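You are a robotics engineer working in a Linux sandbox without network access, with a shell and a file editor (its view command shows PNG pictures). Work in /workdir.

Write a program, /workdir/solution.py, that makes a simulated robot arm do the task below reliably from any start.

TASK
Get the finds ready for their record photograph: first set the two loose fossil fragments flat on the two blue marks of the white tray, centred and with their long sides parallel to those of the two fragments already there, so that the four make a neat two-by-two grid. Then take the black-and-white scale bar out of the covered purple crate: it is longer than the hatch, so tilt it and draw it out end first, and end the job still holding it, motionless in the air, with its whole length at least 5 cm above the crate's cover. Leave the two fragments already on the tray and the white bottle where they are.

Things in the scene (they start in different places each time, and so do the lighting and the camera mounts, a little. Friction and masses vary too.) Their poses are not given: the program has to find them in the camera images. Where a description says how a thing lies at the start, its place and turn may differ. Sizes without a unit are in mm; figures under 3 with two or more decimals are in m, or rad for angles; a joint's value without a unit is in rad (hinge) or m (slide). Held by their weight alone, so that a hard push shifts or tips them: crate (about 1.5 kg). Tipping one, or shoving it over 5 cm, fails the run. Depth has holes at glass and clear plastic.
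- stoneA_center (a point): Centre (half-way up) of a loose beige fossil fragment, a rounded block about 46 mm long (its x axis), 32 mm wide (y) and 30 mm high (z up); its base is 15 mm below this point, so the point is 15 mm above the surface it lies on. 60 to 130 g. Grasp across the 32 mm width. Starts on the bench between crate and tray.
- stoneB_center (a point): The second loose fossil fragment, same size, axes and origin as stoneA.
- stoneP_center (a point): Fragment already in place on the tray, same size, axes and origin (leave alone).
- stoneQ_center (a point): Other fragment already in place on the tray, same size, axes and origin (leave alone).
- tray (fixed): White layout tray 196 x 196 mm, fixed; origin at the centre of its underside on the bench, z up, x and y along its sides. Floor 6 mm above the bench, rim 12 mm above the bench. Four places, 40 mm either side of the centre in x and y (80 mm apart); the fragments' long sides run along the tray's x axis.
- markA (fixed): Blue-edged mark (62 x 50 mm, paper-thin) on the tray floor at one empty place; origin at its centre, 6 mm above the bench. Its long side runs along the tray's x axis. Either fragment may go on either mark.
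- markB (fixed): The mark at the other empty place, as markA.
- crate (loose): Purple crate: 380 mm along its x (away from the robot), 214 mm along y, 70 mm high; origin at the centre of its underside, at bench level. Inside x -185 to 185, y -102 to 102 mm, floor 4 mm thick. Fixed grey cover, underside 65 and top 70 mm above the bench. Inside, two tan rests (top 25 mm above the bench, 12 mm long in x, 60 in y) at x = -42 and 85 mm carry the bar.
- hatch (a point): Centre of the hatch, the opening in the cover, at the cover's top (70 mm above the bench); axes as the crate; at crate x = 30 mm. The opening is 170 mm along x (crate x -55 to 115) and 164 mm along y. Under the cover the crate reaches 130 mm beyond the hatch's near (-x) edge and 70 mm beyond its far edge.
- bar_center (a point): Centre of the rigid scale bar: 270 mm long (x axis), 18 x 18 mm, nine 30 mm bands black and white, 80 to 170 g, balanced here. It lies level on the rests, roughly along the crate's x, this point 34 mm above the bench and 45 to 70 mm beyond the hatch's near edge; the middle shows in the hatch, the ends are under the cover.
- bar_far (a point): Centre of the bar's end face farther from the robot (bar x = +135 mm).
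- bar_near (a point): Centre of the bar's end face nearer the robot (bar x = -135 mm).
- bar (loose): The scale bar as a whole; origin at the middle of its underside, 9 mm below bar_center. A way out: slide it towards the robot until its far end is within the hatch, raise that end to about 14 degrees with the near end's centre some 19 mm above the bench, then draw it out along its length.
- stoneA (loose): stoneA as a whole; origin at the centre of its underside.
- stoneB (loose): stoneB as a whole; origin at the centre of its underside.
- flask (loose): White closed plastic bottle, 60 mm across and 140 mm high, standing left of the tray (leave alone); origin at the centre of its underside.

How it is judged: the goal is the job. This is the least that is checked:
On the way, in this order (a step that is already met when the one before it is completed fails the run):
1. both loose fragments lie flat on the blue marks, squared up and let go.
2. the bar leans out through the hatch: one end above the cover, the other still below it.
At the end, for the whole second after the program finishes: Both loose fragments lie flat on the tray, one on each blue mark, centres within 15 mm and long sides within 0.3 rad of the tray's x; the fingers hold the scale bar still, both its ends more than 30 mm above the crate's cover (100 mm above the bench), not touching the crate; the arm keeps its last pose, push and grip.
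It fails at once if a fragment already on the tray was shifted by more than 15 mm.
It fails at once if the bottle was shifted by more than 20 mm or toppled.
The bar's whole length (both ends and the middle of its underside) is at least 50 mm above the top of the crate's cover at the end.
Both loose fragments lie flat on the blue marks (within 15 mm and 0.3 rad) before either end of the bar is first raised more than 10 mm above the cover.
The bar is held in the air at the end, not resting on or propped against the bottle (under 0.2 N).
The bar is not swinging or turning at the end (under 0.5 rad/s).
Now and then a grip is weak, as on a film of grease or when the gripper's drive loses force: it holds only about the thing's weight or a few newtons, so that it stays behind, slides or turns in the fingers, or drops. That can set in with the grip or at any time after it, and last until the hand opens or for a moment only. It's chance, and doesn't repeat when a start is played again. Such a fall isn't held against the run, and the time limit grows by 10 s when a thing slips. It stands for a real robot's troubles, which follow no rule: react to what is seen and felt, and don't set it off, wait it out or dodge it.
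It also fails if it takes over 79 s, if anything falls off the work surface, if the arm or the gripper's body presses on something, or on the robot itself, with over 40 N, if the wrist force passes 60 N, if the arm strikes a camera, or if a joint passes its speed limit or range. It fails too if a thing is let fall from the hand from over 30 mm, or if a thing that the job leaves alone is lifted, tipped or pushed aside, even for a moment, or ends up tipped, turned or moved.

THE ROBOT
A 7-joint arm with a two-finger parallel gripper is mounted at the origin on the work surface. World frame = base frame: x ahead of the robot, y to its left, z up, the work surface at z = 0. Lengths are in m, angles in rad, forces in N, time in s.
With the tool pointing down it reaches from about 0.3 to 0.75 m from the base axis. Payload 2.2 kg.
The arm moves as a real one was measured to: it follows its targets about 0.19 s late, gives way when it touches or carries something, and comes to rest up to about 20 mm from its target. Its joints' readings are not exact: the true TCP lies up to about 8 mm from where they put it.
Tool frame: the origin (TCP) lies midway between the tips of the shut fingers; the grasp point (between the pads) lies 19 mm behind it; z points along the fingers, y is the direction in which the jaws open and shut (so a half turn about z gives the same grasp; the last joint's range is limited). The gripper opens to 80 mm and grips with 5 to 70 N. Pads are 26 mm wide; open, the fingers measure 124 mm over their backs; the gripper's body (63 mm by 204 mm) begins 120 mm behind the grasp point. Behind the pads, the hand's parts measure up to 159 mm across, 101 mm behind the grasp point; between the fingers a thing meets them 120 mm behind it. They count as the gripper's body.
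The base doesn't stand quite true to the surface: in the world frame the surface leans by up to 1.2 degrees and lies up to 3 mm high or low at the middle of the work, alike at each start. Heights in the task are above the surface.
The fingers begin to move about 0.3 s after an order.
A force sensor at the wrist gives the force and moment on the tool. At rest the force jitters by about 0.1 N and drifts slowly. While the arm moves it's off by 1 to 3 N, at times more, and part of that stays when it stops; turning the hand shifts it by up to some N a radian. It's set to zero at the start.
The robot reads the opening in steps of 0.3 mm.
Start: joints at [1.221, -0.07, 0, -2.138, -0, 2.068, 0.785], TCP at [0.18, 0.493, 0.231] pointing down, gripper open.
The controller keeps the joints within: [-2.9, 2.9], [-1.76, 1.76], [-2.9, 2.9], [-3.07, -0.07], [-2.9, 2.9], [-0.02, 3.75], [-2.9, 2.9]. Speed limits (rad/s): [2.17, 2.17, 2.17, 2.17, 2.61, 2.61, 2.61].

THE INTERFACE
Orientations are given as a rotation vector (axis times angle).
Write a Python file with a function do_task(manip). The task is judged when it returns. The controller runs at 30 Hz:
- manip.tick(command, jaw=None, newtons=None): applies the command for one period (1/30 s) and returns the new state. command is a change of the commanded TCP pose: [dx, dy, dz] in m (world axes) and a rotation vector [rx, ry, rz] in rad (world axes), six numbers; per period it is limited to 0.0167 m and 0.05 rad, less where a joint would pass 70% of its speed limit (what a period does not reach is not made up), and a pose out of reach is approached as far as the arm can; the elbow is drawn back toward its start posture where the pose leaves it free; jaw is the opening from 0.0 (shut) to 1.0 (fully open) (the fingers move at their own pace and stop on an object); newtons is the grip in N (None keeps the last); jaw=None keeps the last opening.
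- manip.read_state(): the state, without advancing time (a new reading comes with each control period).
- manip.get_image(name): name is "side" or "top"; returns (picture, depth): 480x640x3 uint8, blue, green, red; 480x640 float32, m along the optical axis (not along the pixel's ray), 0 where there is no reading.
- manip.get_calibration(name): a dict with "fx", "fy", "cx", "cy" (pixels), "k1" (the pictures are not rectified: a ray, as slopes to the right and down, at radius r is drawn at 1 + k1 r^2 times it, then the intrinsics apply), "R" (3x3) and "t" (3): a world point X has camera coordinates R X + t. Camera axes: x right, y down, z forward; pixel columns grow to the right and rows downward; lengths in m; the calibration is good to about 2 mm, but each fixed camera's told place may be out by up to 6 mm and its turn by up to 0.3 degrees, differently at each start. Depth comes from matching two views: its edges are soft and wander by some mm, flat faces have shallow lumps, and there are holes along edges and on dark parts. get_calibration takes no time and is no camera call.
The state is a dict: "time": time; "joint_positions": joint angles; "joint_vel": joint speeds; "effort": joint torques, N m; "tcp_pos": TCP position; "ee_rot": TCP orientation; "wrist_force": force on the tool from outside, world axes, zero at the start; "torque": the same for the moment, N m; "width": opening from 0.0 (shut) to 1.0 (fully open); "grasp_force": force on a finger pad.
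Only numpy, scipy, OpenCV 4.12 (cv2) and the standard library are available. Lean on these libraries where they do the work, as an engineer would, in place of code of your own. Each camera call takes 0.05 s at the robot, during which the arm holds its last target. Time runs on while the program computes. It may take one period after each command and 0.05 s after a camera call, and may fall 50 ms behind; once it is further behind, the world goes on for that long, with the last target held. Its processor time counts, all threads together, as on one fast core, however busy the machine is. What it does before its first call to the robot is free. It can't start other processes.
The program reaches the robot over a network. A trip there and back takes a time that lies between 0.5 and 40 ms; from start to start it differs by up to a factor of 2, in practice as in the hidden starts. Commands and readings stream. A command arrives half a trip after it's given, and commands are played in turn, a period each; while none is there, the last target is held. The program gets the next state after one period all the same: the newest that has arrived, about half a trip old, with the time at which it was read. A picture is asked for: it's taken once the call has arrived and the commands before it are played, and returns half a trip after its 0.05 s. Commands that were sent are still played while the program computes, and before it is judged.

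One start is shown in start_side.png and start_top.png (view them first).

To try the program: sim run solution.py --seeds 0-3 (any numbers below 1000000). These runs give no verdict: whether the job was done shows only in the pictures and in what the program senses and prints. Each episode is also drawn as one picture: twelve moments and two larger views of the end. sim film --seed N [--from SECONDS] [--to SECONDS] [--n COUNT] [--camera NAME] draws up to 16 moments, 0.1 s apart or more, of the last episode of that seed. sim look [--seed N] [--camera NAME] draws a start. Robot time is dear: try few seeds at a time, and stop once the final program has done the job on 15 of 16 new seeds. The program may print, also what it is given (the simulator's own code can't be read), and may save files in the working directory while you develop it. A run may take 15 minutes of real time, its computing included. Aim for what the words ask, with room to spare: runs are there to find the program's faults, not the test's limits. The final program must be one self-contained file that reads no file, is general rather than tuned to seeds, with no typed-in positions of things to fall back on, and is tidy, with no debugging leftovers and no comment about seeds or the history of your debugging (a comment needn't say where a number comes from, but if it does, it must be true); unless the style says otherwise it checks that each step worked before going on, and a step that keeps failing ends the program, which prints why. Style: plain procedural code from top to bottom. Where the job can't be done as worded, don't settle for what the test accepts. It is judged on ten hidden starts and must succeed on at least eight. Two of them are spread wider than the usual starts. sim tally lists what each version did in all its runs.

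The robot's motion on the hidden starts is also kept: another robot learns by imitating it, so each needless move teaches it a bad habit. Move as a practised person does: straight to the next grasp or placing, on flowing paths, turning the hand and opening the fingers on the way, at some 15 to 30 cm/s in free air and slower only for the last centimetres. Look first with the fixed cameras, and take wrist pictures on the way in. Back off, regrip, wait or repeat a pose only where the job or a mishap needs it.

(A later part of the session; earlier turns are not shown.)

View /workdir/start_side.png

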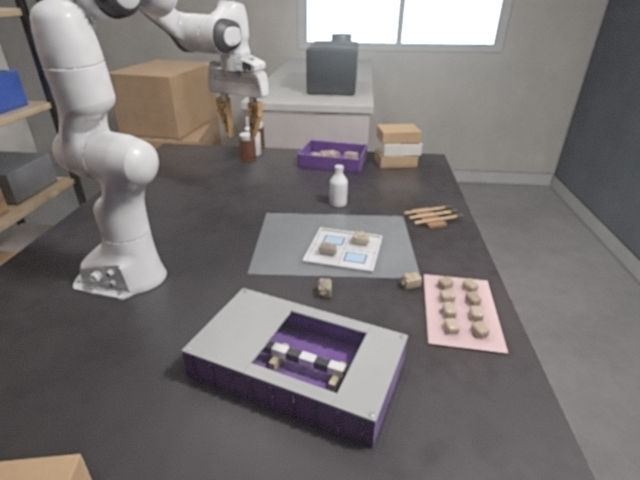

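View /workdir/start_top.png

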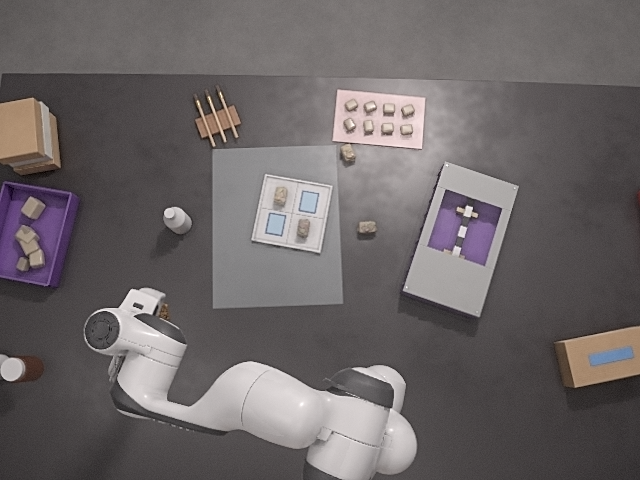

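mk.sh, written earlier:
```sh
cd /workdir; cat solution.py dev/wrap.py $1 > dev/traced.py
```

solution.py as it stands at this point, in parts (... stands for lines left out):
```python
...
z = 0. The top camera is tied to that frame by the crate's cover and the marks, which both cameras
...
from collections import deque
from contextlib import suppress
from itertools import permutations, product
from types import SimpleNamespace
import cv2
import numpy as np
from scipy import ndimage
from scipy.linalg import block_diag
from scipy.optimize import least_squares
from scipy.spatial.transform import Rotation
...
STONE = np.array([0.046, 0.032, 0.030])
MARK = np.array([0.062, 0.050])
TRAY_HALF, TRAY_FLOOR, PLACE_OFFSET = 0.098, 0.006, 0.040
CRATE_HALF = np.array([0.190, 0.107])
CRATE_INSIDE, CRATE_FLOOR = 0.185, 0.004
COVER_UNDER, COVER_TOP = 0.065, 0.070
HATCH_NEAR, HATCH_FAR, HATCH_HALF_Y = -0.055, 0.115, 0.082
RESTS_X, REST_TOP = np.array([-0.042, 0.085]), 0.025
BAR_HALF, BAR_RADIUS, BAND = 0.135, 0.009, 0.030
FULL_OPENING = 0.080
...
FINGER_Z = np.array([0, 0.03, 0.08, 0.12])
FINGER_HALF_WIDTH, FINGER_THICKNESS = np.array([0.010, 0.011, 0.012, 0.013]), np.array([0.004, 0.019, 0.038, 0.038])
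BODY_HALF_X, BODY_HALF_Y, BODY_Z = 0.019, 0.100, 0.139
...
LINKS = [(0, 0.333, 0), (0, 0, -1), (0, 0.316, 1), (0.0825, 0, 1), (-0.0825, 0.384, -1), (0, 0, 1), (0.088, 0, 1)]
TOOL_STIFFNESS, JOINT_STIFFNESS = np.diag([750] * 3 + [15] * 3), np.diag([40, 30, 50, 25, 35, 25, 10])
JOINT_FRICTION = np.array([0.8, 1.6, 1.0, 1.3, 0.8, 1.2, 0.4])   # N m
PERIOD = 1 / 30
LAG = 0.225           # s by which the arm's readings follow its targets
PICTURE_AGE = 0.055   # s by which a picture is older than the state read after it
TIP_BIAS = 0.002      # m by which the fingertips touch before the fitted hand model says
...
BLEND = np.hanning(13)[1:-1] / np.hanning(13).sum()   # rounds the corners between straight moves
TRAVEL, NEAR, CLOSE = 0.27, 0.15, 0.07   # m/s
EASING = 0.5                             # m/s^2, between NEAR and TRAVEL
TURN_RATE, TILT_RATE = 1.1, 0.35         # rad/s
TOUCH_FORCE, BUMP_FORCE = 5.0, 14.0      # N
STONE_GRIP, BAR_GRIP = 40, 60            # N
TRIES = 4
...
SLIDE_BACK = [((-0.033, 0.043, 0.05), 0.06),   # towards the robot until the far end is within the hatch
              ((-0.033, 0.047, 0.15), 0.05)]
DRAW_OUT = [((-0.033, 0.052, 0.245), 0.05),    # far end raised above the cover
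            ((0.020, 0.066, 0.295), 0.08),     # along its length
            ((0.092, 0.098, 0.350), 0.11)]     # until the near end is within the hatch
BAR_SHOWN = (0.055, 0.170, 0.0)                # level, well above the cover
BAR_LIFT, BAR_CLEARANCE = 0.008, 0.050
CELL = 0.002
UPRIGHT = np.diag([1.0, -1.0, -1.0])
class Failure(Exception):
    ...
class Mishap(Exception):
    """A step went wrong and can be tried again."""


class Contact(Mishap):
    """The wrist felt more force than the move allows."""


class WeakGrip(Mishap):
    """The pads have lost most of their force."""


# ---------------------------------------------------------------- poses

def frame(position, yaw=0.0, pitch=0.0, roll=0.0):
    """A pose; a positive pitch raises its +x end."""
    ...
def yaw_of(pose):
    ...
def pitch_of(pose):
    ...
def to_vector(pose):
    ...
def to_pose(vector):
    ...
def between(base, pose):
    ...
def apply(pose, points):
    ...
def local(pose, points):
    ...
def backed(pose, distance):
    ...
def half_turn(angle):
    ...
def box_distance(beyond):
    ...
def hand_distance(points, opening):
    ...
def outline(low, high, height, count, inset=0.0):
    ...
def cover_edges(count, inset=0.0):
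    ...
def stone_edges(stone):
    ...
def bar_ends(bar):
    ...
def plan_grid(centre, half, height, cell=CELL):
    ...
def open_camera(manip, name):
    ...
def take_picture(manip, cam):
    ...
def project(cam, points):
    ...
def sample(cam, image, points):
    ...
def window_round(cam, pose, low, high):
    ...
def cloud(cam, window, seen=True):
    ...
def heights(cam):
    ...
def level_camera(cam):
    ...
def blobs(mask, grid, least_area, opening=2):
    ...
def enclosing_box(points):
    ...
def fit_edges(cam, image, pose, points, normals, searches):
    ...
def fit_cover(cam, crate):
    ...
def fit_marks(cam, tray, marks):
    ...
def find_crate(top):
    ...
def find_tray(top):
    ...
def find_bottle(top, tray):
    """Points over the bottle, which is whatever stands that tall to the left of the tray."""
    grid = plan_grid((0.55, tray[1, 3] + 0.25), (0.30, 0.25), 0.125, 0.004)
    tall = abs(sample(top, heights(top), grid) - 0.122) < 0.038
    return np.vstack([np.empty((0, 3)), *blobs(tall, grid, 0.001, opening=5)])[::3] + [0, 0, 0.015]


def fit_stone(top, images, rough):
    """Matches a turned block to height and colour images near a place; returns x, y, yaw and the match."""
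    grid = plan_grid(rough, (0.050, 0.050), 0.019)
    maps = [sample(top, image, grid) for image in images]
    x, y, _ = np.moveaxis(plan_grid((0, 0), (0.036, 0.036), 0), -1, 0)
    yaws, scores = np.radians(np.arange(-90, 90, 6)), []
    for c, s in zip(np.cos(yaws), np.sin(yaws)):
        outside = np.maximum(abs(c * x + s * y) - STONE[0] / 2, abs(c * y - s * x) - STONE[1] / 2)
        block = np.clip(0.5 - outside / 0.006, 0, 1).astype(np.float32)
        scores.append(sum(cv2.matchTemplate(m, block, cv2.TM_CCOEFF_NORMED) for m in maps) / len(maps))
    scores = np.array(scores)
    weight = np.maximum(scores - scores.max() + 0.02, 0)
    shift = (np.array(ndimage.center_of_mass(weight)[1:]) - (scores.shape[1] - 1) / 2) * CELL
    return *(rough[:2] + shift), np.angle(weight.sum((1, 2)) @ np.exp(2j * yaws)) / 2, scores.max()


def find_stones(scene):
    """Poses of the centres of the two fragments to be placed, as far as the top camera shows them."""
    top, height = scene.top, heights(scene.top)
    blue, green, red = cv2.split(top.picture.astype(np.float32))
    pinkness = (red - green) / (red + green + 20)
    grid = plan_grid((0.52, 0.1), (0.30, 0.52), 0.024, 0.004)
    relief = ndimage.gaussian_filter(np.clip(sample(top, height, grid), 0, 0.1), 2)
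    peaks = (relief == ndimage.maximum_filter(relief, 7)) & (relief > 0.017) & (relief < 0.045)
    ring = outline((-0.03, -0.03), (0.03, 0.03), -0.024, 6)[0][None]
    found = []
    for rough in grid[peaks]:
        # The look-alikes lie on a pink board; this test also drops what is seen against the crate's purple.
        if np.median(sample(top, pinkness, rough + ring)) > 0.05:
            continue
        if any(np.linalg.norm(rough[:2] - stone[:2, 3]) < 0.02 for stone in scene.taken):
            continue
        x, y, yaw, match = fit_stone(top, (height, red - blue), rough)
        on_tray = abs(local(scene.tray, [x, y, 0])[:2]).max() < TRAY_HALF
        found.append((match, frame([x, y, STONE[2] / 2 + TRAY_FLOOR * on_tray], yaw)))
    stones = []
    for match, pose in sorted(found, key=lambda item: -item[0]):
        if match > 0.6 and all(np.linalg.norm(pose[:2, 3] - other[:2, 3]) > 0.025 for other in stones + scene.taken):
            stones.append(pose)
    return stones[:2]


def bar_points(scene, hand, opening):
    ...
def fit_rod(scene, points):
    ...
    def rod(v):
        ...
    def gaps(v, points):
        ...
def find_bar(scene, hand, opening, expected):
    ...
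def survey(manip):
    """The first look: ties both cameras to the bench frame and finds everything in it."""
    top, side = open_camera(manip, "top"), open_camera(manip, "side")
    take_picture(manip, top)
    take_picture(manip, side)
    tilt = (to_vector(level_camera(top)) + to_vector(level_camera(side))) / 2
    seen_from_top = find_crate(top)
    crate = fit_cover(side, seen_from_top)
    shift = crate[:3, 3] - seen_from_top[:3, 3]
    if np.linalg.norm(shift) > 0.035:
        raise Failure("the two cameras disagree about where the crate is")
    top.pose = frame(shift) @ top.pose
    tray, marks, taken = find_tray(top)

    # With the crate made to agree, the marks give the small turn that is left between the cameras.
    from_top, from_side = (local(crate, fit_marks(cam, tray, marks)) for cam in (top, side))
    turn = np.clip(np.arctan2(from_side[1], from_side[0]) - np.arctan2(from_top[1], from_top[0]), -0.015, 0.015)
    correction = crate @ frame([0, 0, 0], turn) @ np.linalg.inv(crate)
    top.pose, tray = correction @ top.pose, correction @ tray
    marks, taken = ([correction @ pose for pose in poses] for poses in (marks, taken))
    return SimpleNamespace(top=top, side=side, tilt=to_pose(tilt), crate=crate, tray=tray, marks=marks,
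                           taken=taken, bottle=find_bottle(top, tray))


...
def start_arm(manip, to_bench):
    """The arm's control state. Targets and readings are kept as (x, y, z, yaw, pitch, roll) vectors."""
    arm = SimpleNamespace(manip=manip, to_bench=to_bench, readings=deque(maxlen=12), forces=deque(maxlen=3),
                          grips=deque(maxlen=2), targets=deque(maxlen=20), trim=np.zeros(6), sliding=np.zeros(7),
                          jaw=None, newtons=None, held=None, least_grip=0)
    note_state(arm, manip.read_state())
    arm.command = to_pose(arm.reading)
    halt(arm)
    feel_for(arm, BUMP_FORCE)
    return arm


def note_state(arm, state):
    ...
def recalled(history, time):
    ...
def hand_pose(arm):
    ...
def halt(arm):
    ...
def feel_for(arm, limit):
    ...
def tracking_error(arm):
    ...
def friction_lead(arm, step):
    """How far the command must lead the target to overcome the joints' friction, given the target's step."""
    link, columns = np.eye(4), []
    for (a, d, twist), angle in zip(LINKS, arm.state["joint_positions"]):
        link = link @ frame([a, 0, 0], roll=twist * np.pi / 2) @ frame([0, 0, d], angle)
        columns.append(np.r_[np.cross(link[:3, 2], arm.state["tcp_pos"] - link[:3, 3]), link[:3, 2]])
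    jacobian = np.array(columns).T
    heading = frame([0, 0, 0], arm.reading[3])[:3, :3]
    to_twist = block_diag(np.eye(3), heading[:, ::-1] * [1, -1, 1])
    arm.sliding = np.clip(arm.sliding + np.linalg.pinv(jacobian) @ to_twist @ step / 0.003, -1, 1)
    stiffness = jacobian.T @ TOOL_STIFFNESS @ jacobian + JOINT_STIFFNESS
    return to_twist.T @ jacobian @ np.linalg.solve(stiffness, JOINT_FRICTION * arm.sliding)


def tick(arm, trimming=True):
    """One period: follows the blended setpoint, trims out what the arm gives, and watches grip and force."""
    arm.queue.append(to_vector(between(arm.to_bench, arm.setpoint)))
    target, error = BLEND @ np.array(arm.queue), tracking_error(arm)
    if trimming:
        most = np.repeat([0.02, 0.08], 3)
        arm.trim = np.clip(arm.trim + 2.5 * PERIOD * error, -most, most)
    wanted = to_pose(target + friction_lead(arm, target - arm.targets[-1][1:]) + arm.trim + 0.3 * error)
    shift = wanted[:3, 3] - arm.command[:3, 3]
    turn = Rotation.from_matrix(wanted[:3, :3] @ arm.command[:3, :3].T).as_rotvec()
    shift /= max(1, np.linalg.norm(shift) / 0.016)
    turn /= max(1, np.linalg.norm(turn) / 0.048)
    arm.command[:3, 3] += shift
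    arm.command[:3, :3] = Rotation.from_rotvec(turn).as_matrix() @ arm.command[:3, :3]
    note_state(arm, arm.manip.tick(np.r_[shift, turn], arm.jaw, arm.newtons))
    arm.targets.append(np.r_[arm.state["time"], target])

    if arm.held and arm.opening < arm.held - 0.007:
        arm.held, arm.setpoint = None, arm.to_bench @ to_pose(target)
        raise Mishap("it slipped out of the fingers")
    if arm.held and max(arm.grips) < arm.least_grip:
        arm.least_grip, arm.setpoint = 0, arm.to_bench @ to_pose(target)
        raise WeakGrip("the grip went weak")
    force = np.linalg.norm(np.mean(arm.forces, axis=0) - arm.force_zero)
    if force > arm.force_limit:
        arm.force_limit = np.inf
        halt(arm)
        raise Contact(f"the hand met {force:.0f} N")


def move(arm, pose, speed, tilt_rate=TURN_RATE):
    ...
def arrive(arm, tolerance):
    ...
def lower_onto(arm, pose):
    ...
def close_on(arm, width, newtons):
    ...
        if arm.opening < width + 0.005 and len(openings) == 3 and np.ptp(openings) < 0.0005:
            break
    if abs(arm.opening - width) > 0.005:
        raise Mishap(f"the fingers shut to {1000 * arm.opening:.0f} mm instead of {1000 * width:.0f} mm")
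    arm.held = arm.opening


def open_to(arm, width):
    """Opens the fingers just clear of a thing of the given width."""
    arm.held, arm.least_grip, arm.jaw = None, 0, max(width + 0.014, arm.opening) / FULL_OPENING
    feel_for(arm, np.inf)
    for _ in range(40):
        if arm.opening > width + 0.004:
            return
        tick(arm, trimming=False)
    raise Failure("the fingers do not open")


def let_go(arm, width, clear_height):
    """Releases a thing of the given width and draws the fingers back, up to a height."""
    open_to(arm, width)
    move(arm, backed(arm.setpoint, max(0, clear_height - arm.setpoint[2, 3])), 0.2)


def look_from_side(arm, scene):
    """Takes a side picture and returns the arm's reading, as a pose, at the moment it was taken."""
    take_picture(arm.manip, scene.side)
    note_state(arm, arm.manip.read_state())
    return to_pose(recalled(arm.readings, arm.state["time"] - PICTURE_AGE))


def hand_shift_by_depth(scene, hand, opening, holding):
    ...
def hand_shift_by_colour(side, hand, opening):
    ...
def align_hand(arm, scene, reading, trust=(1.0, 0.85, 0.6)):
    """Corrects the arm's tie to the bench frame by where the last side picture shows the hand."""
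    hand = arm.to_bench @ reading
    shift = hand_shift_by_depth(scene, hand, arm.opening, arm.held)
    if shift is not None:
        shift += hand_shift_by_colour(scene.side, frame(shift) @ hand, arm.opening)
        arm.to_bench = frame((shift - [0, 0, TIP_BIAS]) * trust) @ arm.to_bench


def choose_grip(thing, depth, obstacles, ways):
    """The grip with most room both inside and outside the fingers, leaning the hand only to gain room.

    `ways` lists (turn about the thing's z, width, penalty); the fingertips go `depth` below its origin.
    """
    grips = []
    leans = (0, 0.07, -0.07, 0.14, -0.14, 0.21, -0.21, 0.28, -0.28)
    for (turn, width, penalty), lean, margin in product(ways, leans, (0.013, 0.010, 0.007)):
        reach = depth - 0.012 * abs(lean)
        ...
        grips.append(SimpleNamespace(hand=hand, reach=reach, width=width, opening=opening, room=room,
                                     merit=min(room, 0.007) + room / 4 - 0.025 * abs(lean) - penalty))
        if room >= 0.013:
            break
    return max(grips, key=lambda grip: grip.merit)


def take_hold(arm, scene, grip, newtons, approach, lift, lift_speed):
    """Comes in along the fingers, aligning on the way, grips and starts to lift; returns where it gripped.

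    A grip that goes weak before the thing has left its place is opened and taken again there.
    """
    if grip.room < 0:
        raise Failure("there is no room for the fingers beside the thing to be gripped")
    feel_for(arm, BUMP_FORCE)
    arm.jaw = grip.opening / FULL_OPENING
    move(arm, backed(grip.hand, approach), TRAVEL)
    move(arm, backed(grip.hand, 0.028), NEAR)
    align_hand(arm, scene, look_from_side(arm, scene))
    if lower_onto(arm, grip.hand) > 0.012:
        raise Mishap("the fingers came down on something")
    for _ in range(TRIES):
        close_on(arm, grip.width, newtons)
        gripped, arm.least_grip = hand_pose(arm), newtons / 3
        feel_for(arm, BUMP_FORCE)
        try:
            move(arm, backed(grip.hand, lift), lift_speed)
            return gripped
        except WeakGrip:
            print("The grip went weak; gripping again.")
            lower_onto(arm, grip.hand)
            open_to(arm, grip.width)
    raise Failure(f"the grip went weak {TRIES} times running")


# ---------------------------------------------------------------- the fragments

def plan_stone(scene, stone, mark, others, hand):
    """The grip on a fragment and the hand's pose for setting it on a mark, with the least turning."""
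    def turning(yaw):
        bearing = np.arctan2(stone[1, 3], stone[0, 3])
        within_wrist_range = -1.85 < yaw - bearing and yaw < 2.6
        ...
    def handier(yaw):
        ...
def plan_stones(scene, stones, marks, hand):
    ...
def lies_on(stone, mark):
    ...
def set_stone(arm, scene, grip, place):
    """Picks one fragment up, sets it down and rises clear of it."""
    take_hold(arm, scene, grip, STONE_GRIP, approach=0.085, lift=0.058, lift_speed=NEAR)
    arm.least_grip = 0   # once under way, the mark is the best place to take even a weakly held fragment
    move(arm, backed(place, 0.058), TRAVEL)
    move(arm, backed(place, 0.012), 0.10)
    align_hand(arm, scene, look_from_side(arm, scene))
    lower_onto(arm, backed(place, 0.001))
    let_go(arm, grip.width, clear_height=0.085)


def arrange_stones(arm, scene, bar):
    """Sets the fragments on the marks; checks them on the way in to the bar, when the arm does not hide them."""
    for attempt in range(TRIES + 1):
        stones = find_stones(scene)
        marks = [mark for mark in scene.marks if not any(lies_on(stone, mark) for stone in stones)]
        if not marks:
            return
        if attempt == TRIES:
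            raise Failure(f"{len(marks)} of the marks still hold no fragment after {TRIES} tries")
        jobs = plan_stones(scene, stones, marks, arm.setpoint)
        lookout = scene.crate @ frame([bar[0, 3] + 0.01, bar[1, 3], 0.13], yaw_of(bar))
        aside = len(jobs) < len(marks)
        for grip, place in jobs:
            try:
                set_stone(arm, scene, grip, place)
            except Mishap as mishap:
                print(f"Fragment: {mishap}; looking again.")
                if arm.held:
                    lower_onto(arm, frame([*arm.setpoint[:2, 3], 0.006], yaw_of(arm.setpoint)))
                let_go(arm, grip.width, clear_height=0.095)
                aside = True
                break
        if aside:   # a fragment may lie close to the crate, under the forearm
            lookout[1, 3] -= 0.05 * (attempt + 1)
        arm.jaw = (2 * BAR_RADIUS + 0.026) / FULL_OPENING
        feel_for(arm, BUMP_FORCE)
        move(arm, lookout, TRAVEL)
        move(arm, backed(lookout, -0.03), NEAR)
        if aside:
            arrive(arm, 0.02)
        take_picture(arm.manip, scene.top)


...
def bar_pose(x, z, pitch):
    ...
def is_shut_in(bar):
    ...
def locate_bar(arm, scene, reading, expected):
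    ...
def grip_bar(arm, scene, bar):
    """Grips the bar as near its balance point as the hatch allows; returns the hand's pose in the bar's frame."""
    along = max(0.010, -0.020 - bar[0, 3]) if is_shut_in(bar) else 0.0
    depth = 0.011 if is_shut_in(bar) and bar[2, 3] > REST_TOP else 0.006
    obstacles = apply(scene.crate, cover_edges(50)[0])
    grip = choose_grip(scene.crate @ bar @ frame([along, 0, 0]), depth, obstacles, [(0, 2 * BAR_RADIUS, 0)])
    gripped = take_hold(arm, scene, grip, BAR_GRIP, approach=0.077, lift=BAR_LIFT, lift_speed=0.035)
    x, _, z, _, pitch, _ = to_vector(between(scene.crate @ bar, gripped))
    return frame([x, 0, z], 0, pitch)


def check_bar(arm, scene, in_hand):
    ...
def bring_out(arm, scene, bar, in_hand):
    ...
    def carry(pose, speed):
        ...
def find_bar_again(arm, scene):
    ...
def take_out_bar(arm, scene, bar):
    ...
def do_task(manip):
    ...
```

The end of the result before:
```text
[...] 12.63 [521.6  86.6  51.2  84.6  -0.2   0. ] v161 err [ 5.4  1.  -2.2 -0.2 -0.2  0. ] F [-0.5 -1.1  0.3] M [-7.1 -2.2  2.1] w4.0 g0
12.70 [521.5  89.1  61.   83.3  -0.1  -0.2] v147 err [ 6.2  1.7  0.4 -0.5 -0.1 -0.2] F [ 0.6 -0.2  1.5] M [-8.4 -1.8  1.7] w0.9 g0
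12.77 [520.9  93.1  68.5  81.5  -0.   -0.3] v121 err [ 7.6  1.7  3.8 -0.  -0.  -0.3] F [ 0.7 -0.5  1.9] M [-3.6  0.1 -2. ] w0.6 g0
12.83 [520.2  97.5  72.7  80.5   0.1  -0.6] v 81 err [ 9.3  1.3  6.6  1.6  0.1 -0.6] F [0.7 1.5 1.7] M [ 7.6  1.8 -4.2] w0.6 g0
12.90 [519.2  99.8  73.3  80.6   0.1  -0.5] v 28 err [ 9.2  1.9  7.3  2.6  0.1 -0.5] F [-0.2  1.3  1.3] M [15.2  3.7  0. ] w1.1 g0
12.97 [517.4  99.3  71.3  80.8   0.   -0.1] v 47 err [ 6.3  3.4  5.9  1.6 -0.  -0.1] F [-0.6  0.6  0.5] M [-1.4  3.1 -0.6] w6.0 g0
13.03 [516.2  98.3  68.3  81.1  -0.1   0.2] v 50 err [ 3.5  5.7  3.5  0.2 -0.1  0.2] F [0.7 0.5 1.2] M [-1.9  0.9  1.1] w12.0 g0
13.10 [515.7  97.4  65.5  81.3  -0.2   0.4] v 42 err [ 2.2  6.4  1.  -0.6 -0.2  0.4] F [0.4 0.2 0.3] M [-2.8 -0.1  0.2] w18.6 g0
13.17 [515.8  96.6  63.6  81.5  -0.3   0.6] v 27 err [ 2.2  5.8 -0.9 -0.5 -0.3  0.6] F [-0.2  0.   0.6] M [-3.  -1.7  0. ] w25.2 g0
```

```bash
cd /workdir; python3 - <<'E'
s=open('solution.py').read()
def rep(a,b):
    global s
    assert s.count(a)==1,(a,s.count(a));s=s.replace(a,b)
def between(a,b,new):
    global s
    i=s.index(a);j=s.index(b,i) if b else len(s);s=s[:i]+new+s[j:]
rep('''class WeakGrip(Mishap):
    """The pads have lost most of their force."""''','''class LostGrip(Mishap):
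    """The pads have lost their force, or the thing between them."""''')
rep('raise WeakGrip(','raise LostGrip(');rep('raise Mishap("it slipped out','raise LostGrip("it slipped out')
rep("def fit_stone(top, images, rough):","def fit_stone(top, images, rough, floor):")
rep("(0.050, 0.050), 0.019)","(0.050, 0.050), floor + 0.019)")
between("        x, y, yaw, match = fit_stone","    stones = []\n    for match",'''        floor = TRAY_FLOOR if abs(local(scene.tray, rough)[:2]).max() < TRAY_HALF else 0.0
        x, y, yaw, match = fit_stone(top, (height, red - blue), rough, floor)
        found.append((match, frame([x, y, floor + STONE[2] / 2], yaw)))
''')
between("    tray, marks, taken = find_tray(top)\n\n","    return SimpleNamespace(top=top",'''
    # With the crate made to agree, the marks give the small turn and stretch left between the cameras.
    # The side camera's flat view overstates the stretch, so only half of it is taken.
    tray, marks, _ = find_tray(top)
    from_top, from_side = (complex(*local(crate, fit_marks(cam, tray, marks))[:2]) for cam in (top, side))
    turn = np.clip(np.angle(from_side / from_top), -0.015, 0.015)
    stretch = np.clip(np.sqrt(abs(from_side / from_top)), 0.99, 1.01)
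    relative = frame([0, 0, 0], turn) @ between(crate, top.pose)
    relative[:3, 3] *= stretch
    top.pose = crate @ relative
    top.rays *= stretch
    tray, marks, taken = find_tray(top)
''')
rep("arm.sliding = np.clip(arm.sliding + np.linalg","arm.sliding = np.clip(0.9 * arm.sliding + np.linalg")
rep("jaw=None, newtons=None, held=None, least_grip=0)","ties=[], jaw=None, newtons=None, held=None, least_grip=0)")
rep('''        arm.to_bench = frame((shift - [0, 0, TIP_BIAS]) * trust) @ arm.to_bench
''','''        arm.to_bench = frame((shift - [0, 0, TIP_BIAS]) * trust) @ arm.to_bench
        arm.ties.append((hand[:2, 3], arm.to_bench[:3, 3]))


def expect_tie(arm, pose):
    """The tie varies over the bench: starts from those found nearest to where the hand is going."""
    if arm.ties:
        places, offsets = map(np.array, zip(*arm.ties))
        offset = np.average(offsets, axis=0, weights=(np.linalg.norm(places - pose[:2, 3], axis=1) + 0.05) ** -3)
        change = frame(offset - arm.to_bench[:3, 3])
        arm.to_bench, arm.setpoint = change @ arm.to_bench, change @ arm.setpoint
''')
between("def open_to","def look_from_side",'''def open_to(arm, width, opening):
    """Sets the fingers opening and waits until they are clear of a thing of the given width."""
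    arm.held, arm.least_grip, arm.jaw = None, 0, opening / FULL_OPENING
    feel_for(arm, np.inf)
    for _ in range(45):
        if arm.opening > width + 0.004:
            return
        tick(arm, trimming=False)
    raise Failure("the fingers do not open")


def let_go(arm, width, clear_height):
    """Releases a thing of the given width and draws the fingers back, up to a height."""
    open_to(arm, width, max(width + 0.014, arm.opening + 0.006))
    move(arm, backed(arm.setpoint, max(0, clear_height - arm.setpoint[2, 3])), 0.2)


''')
between("def take_hold","# ---------------------------------------------------------------- the fragments",'''def take_hold(arm, scene, grip, newtons, approach, way_off):
    """Comes in along the fingers, aligning on the way, grips and sets off; returns where it gripped.

    `way_off` lists the first (pose, speed) moves. If the grip fails during them, the thing has hardly
    left its place, and is gripped again there.
    """
    if grip.room < 0:
        raise Failure("there is no room for the fingers beside the thing to be gripped")
    feel_for(arm, BUMP_FORCE)
    arm.jaw = grip.opening / FULL_OPENING
    expect_tie(arm, grip.hand)
    move(arm, backed(grip.hand, approach), TRAVEL)
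    move(arm, backed(grip.hand, 0.028), NEAR)
    align_hand(arm, scene, look_from_side(arm, scene))
    for _ in range(TRIES):
        if lower_onto(arm, grip.hand) > 0.012:
            raise Mishap("the fingers came down on something")
        close_on(arm, grip.width, newtons)
        gripped, arm.least_grip = hand_pose(arm), 0.6 * newtons
        feel_for(arm, BUMP_FORCE)
        try:
            for pose, speed in way_off:
                move(arm, pose, speed)
            return gripped
        except LostGrip as mishap:
            print(f"On lifting, {mishap}; gripping again.")
        with suppress(LostGrip):
            move(arm, backed(grip.hand, local(grip.hand, arm.setpoint[:3, 3])[2]), NEAR)
            if arm.held:
                lower_onto(arm, grip.hand)
        open_to(arm, grip.width, grip.opening)
    raise Failure(f"the grip failed {TRIES} times running")


''')
between("    take_hold(arm, scene, grip, STONE_GRIP","    move(arm, backed(place, 0.012)",'''    lifted, above = backed(grip.hand, 0.058), backed(place, 0.058)
    way = to_vector(above) - to_vector(lifted)
    under_way = to_pose(to_vector(lifted) + way * 0.03 / max(0.15, np.linalg.norm(way[:3])))
    take_hold(arm, scene, grip, STONE_GRIP, 0.085, [(lifted, NEAR), (under_way, NEAR)])
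    arm.least_grip = 0   # once under way, the mark is the best place to take even a weakly held fragment
    expect_tie(arm, place)
    move(arm, above, TRAVEL)
''')
rep("    gripped = take_hold(arm, scene, grip, BAR_GRIP, approach=0.077, lift=BAR_LIFT, lift_speed=0.035)","    gripped = take_hold(arm, scene, grip, BAR_GRIP, 0.077, [(backed(grip.hand, BAR_LIFT), 0.035)])")
rep("        move(arm, lookout, TRAVEL)","        expect_tie(arm, lookout)\n        move(arm, lookout, TRAVEL)")
open('solution.py','w').write(s)
E
sed -i 's/grips=\[\]/grips=[],ties=[]/' dev/rp.py
cat > dev/f.sh <<'E'
grep -v -e start_arm -e align_hand -e drawn -e lower_onto -e printed -e close_on -e plan_stones -e '0.00. find' | sed 's/array//g'
E
sh dev/mk.sh; sim run dev/traced.py --seeds 12,17,18-21 | sh dev/f.sh
```

```text
seed 12: ran (28.82 s, 0.22 s of it while the program computed)
  peaks (forces smoothed over 0.04 s; joint_speed as a share of its limit): {'wrist_N': 3.09, 'joint_speed': 0.28}
    [ 0.00] survey (135ms) (([ 513.5, -287.3,    0. ,    3.2,    0. ,    0. ]), ([420.9, 421.8,   6. ,   1.5,   0. ,   0. ]))
    [20.82] find_stones (52ms) [(([468.1, 460. ,   3.4]), ([ 8.2, -3. ,  1.9])), (([383.4, 461.5,  -0.4]), ([ 3.5,  0.6, -1.9]))]
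    [23.88] find_bar (17ms) (([-27.3,  -2.5,  41.2,  -0.5,   3.4,   0. ]), 'exp', ([-27.6,  -3. ,  42.3,  -1.1,   2.7,  -0. ]))
    [27.33] find_bar (16ms) (([ 59.7,   0.9, 167. ,   0.6,   1. ,  -0. ]), 'exp', ([ 58.3,  -0.8, 168.3,  -0.1,   0.5,  -0. ]))
    Done: both fragments are on their marks and the bar is held above the crate.
    log 118430
seed 17: ran (26.33 s, 0.27 s of it while the program computed)
  peaks (forces smoothed over 0.04 s; joint_speed as a share of its limit): {'wrist_N': 2.46, 'joint_speed': 0.55}
    [ 0.00] survey (130ms) (([ 439.7, -359.7,    0. ,  -25.6,    0. ,    0. ]), ([479.3, 279.9,   6. ,   3.5,   0. ,   0. ]))
    [18.27] find_stones (56ms) [(([522.9, 320.5,   4.3]), ([ 6.1, -2. ,  0.8])), (([441.5, 237.1,   1.1]), ([-0.4, -0.3, -2.4]))]
    [21.41] find_bar (20ms) (([-27.7,  -3.4,  43.3,  -1. ,   2.5,   0. ]), 'exp', ([-28.2,  -4.2,  42.5,  -0.8,   3. ,   0. ]))
    [24.84] find_bar (23ms) (([ 58.3,   1.9, 167.4,   0.7,   0.6,  -0. ]), 'exp', ([ 58.1,   0.1, 168.7,  -0. ,   0.4,   0. ]))
    Done: both fragments are on their marks and the bar is held above the crate.
    log 111445
seed 18: ran (26.47 s, 0.14 s of it while the program computed)
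  peaks (forces smoothed over 0.04 s; joint_speed as a share of its limit): {'wrist_N': 5.05, 'joint_speed': 0.3}
    [ 0.00] survey (136ms) (([ 442.1, -260.7,    0. ,    3.6,    0. ,    0. ]), ([558.4, 244.7,   6. ,   8.2,   0. ,   0. ]))
    [18.18] find_stones (51ms) [(([611.4, 209.3,   7.7]), ([ 7.1, -2.4, -0.5])), (([513.3, 276.9,  10.2]), ([ 0.1, -1.7,  1.9]))]
    [21.57] find_bar (16ms) (([-26.5,   1. ,  43.2,   1. ,   3.4,   0. ]), 'exp', ([-27.7,   1.4,  43.3,  -0.2,   3.1,   0.1]))
    [25.00] find_bar (16ms) (([ 59.8,   1.9, 167.7,   0.3,   0.4,   0. ]), 'exp', ([ 57.5,  -0.3, 168.8,  -0.2,   0.3,   0.1]))
    Done: both fragments are on their marks and the bar is held above the crate.
    log 69242
seed 19: ran (27.56 s, 0.2 s of it while the program computed)
  peaks (forces smoothed over 0.04 s; joint_speed as a share of its limit): {'wrist_N': 4.46, 'joint_speed': 0.59}
    [ 0.00] survey (139ms) (([ 479.2, -308.7,    0. ,    1.8,    0. ,    0. ]), ([504.1, 319.2,   6. ,  -2.4,  -0. ,   0. ]))
    [19.49] find_stones (54ms) [(([541.1, 361.9,   4.6]), ([-4.9,  3.8,  7. ])), (([542. , 272.9,  -3.5]), ([-0.1, -4.7, -1.1]))]
    [22.67] find_bar (16ms) (([-29.5,   0.4,  42.3,  -0.6,   2.6,  -0. ]), 'exp', ([-29. ,  -0.7,  42.5,  -0.7,   2.9,   0. ]))
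    [26.09] find_bar (18ms) (([ 58.7,   1.2, 167.3,   0.4,   0.2,  -0. ]), 'exp', ([ 57.8,  -0.6, 168.5,  -0.1,   0.3,   0.1]))
    Done: both fragments are on their marks and the bar is held above the crate.
    log 99818
seed 20: ran (27.01 s, 0.22 s of it while the program computed)
  peaks (forces smoothed over 0.04 s; joint_speed as a share of its limit): {'wrist_N': 7.3, 'joint_speed': 0.6}
    [ 0.00] survey (125ms) (([ 474.6, -327.3,    0. ,  -31.1,    0. ,    0. ]), ([431.3, 286.1,   6. ,  -7.5,  -0. ,   0. ]))
    [18.91] find_stones (47ms) [(([462.7, 242.4,  -5.8]), ([-3. ,  0.8,  1.7])), (([383.7, 252.5,  -5.8]), ([-2.8,  0.4,  1.8]))]
    [22.12] find_bar (21ms) (([-25.9,  -3.4,  41. ,   0.7,   4. ,  -0. ]), 'exp', ([-27.4,  -1.7,  42.6,   0.3,   3. ,  -0. ]))
    [25.54] find_bar (20ms) (([ 60.5,  -1.2, 168.1,   0.8,   0.3,   0. ]), 'exp', ([ 58.1,  -1.9, 168.9,  -0.1,   0.4,  -0.1]))
    Done: both fragments are on their marks and the bar is held above the crate.
    log 125560
seed 21: ran (1.48 s)
  peaks (forces smoothed over 0.04 s; joint_speed as a share of its limit): {'wrist_N': 0.08, 'joint_speed': 0.0}
    Stopped: 1 blue marks are in view instead of two.
    log 149190
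6 run
```

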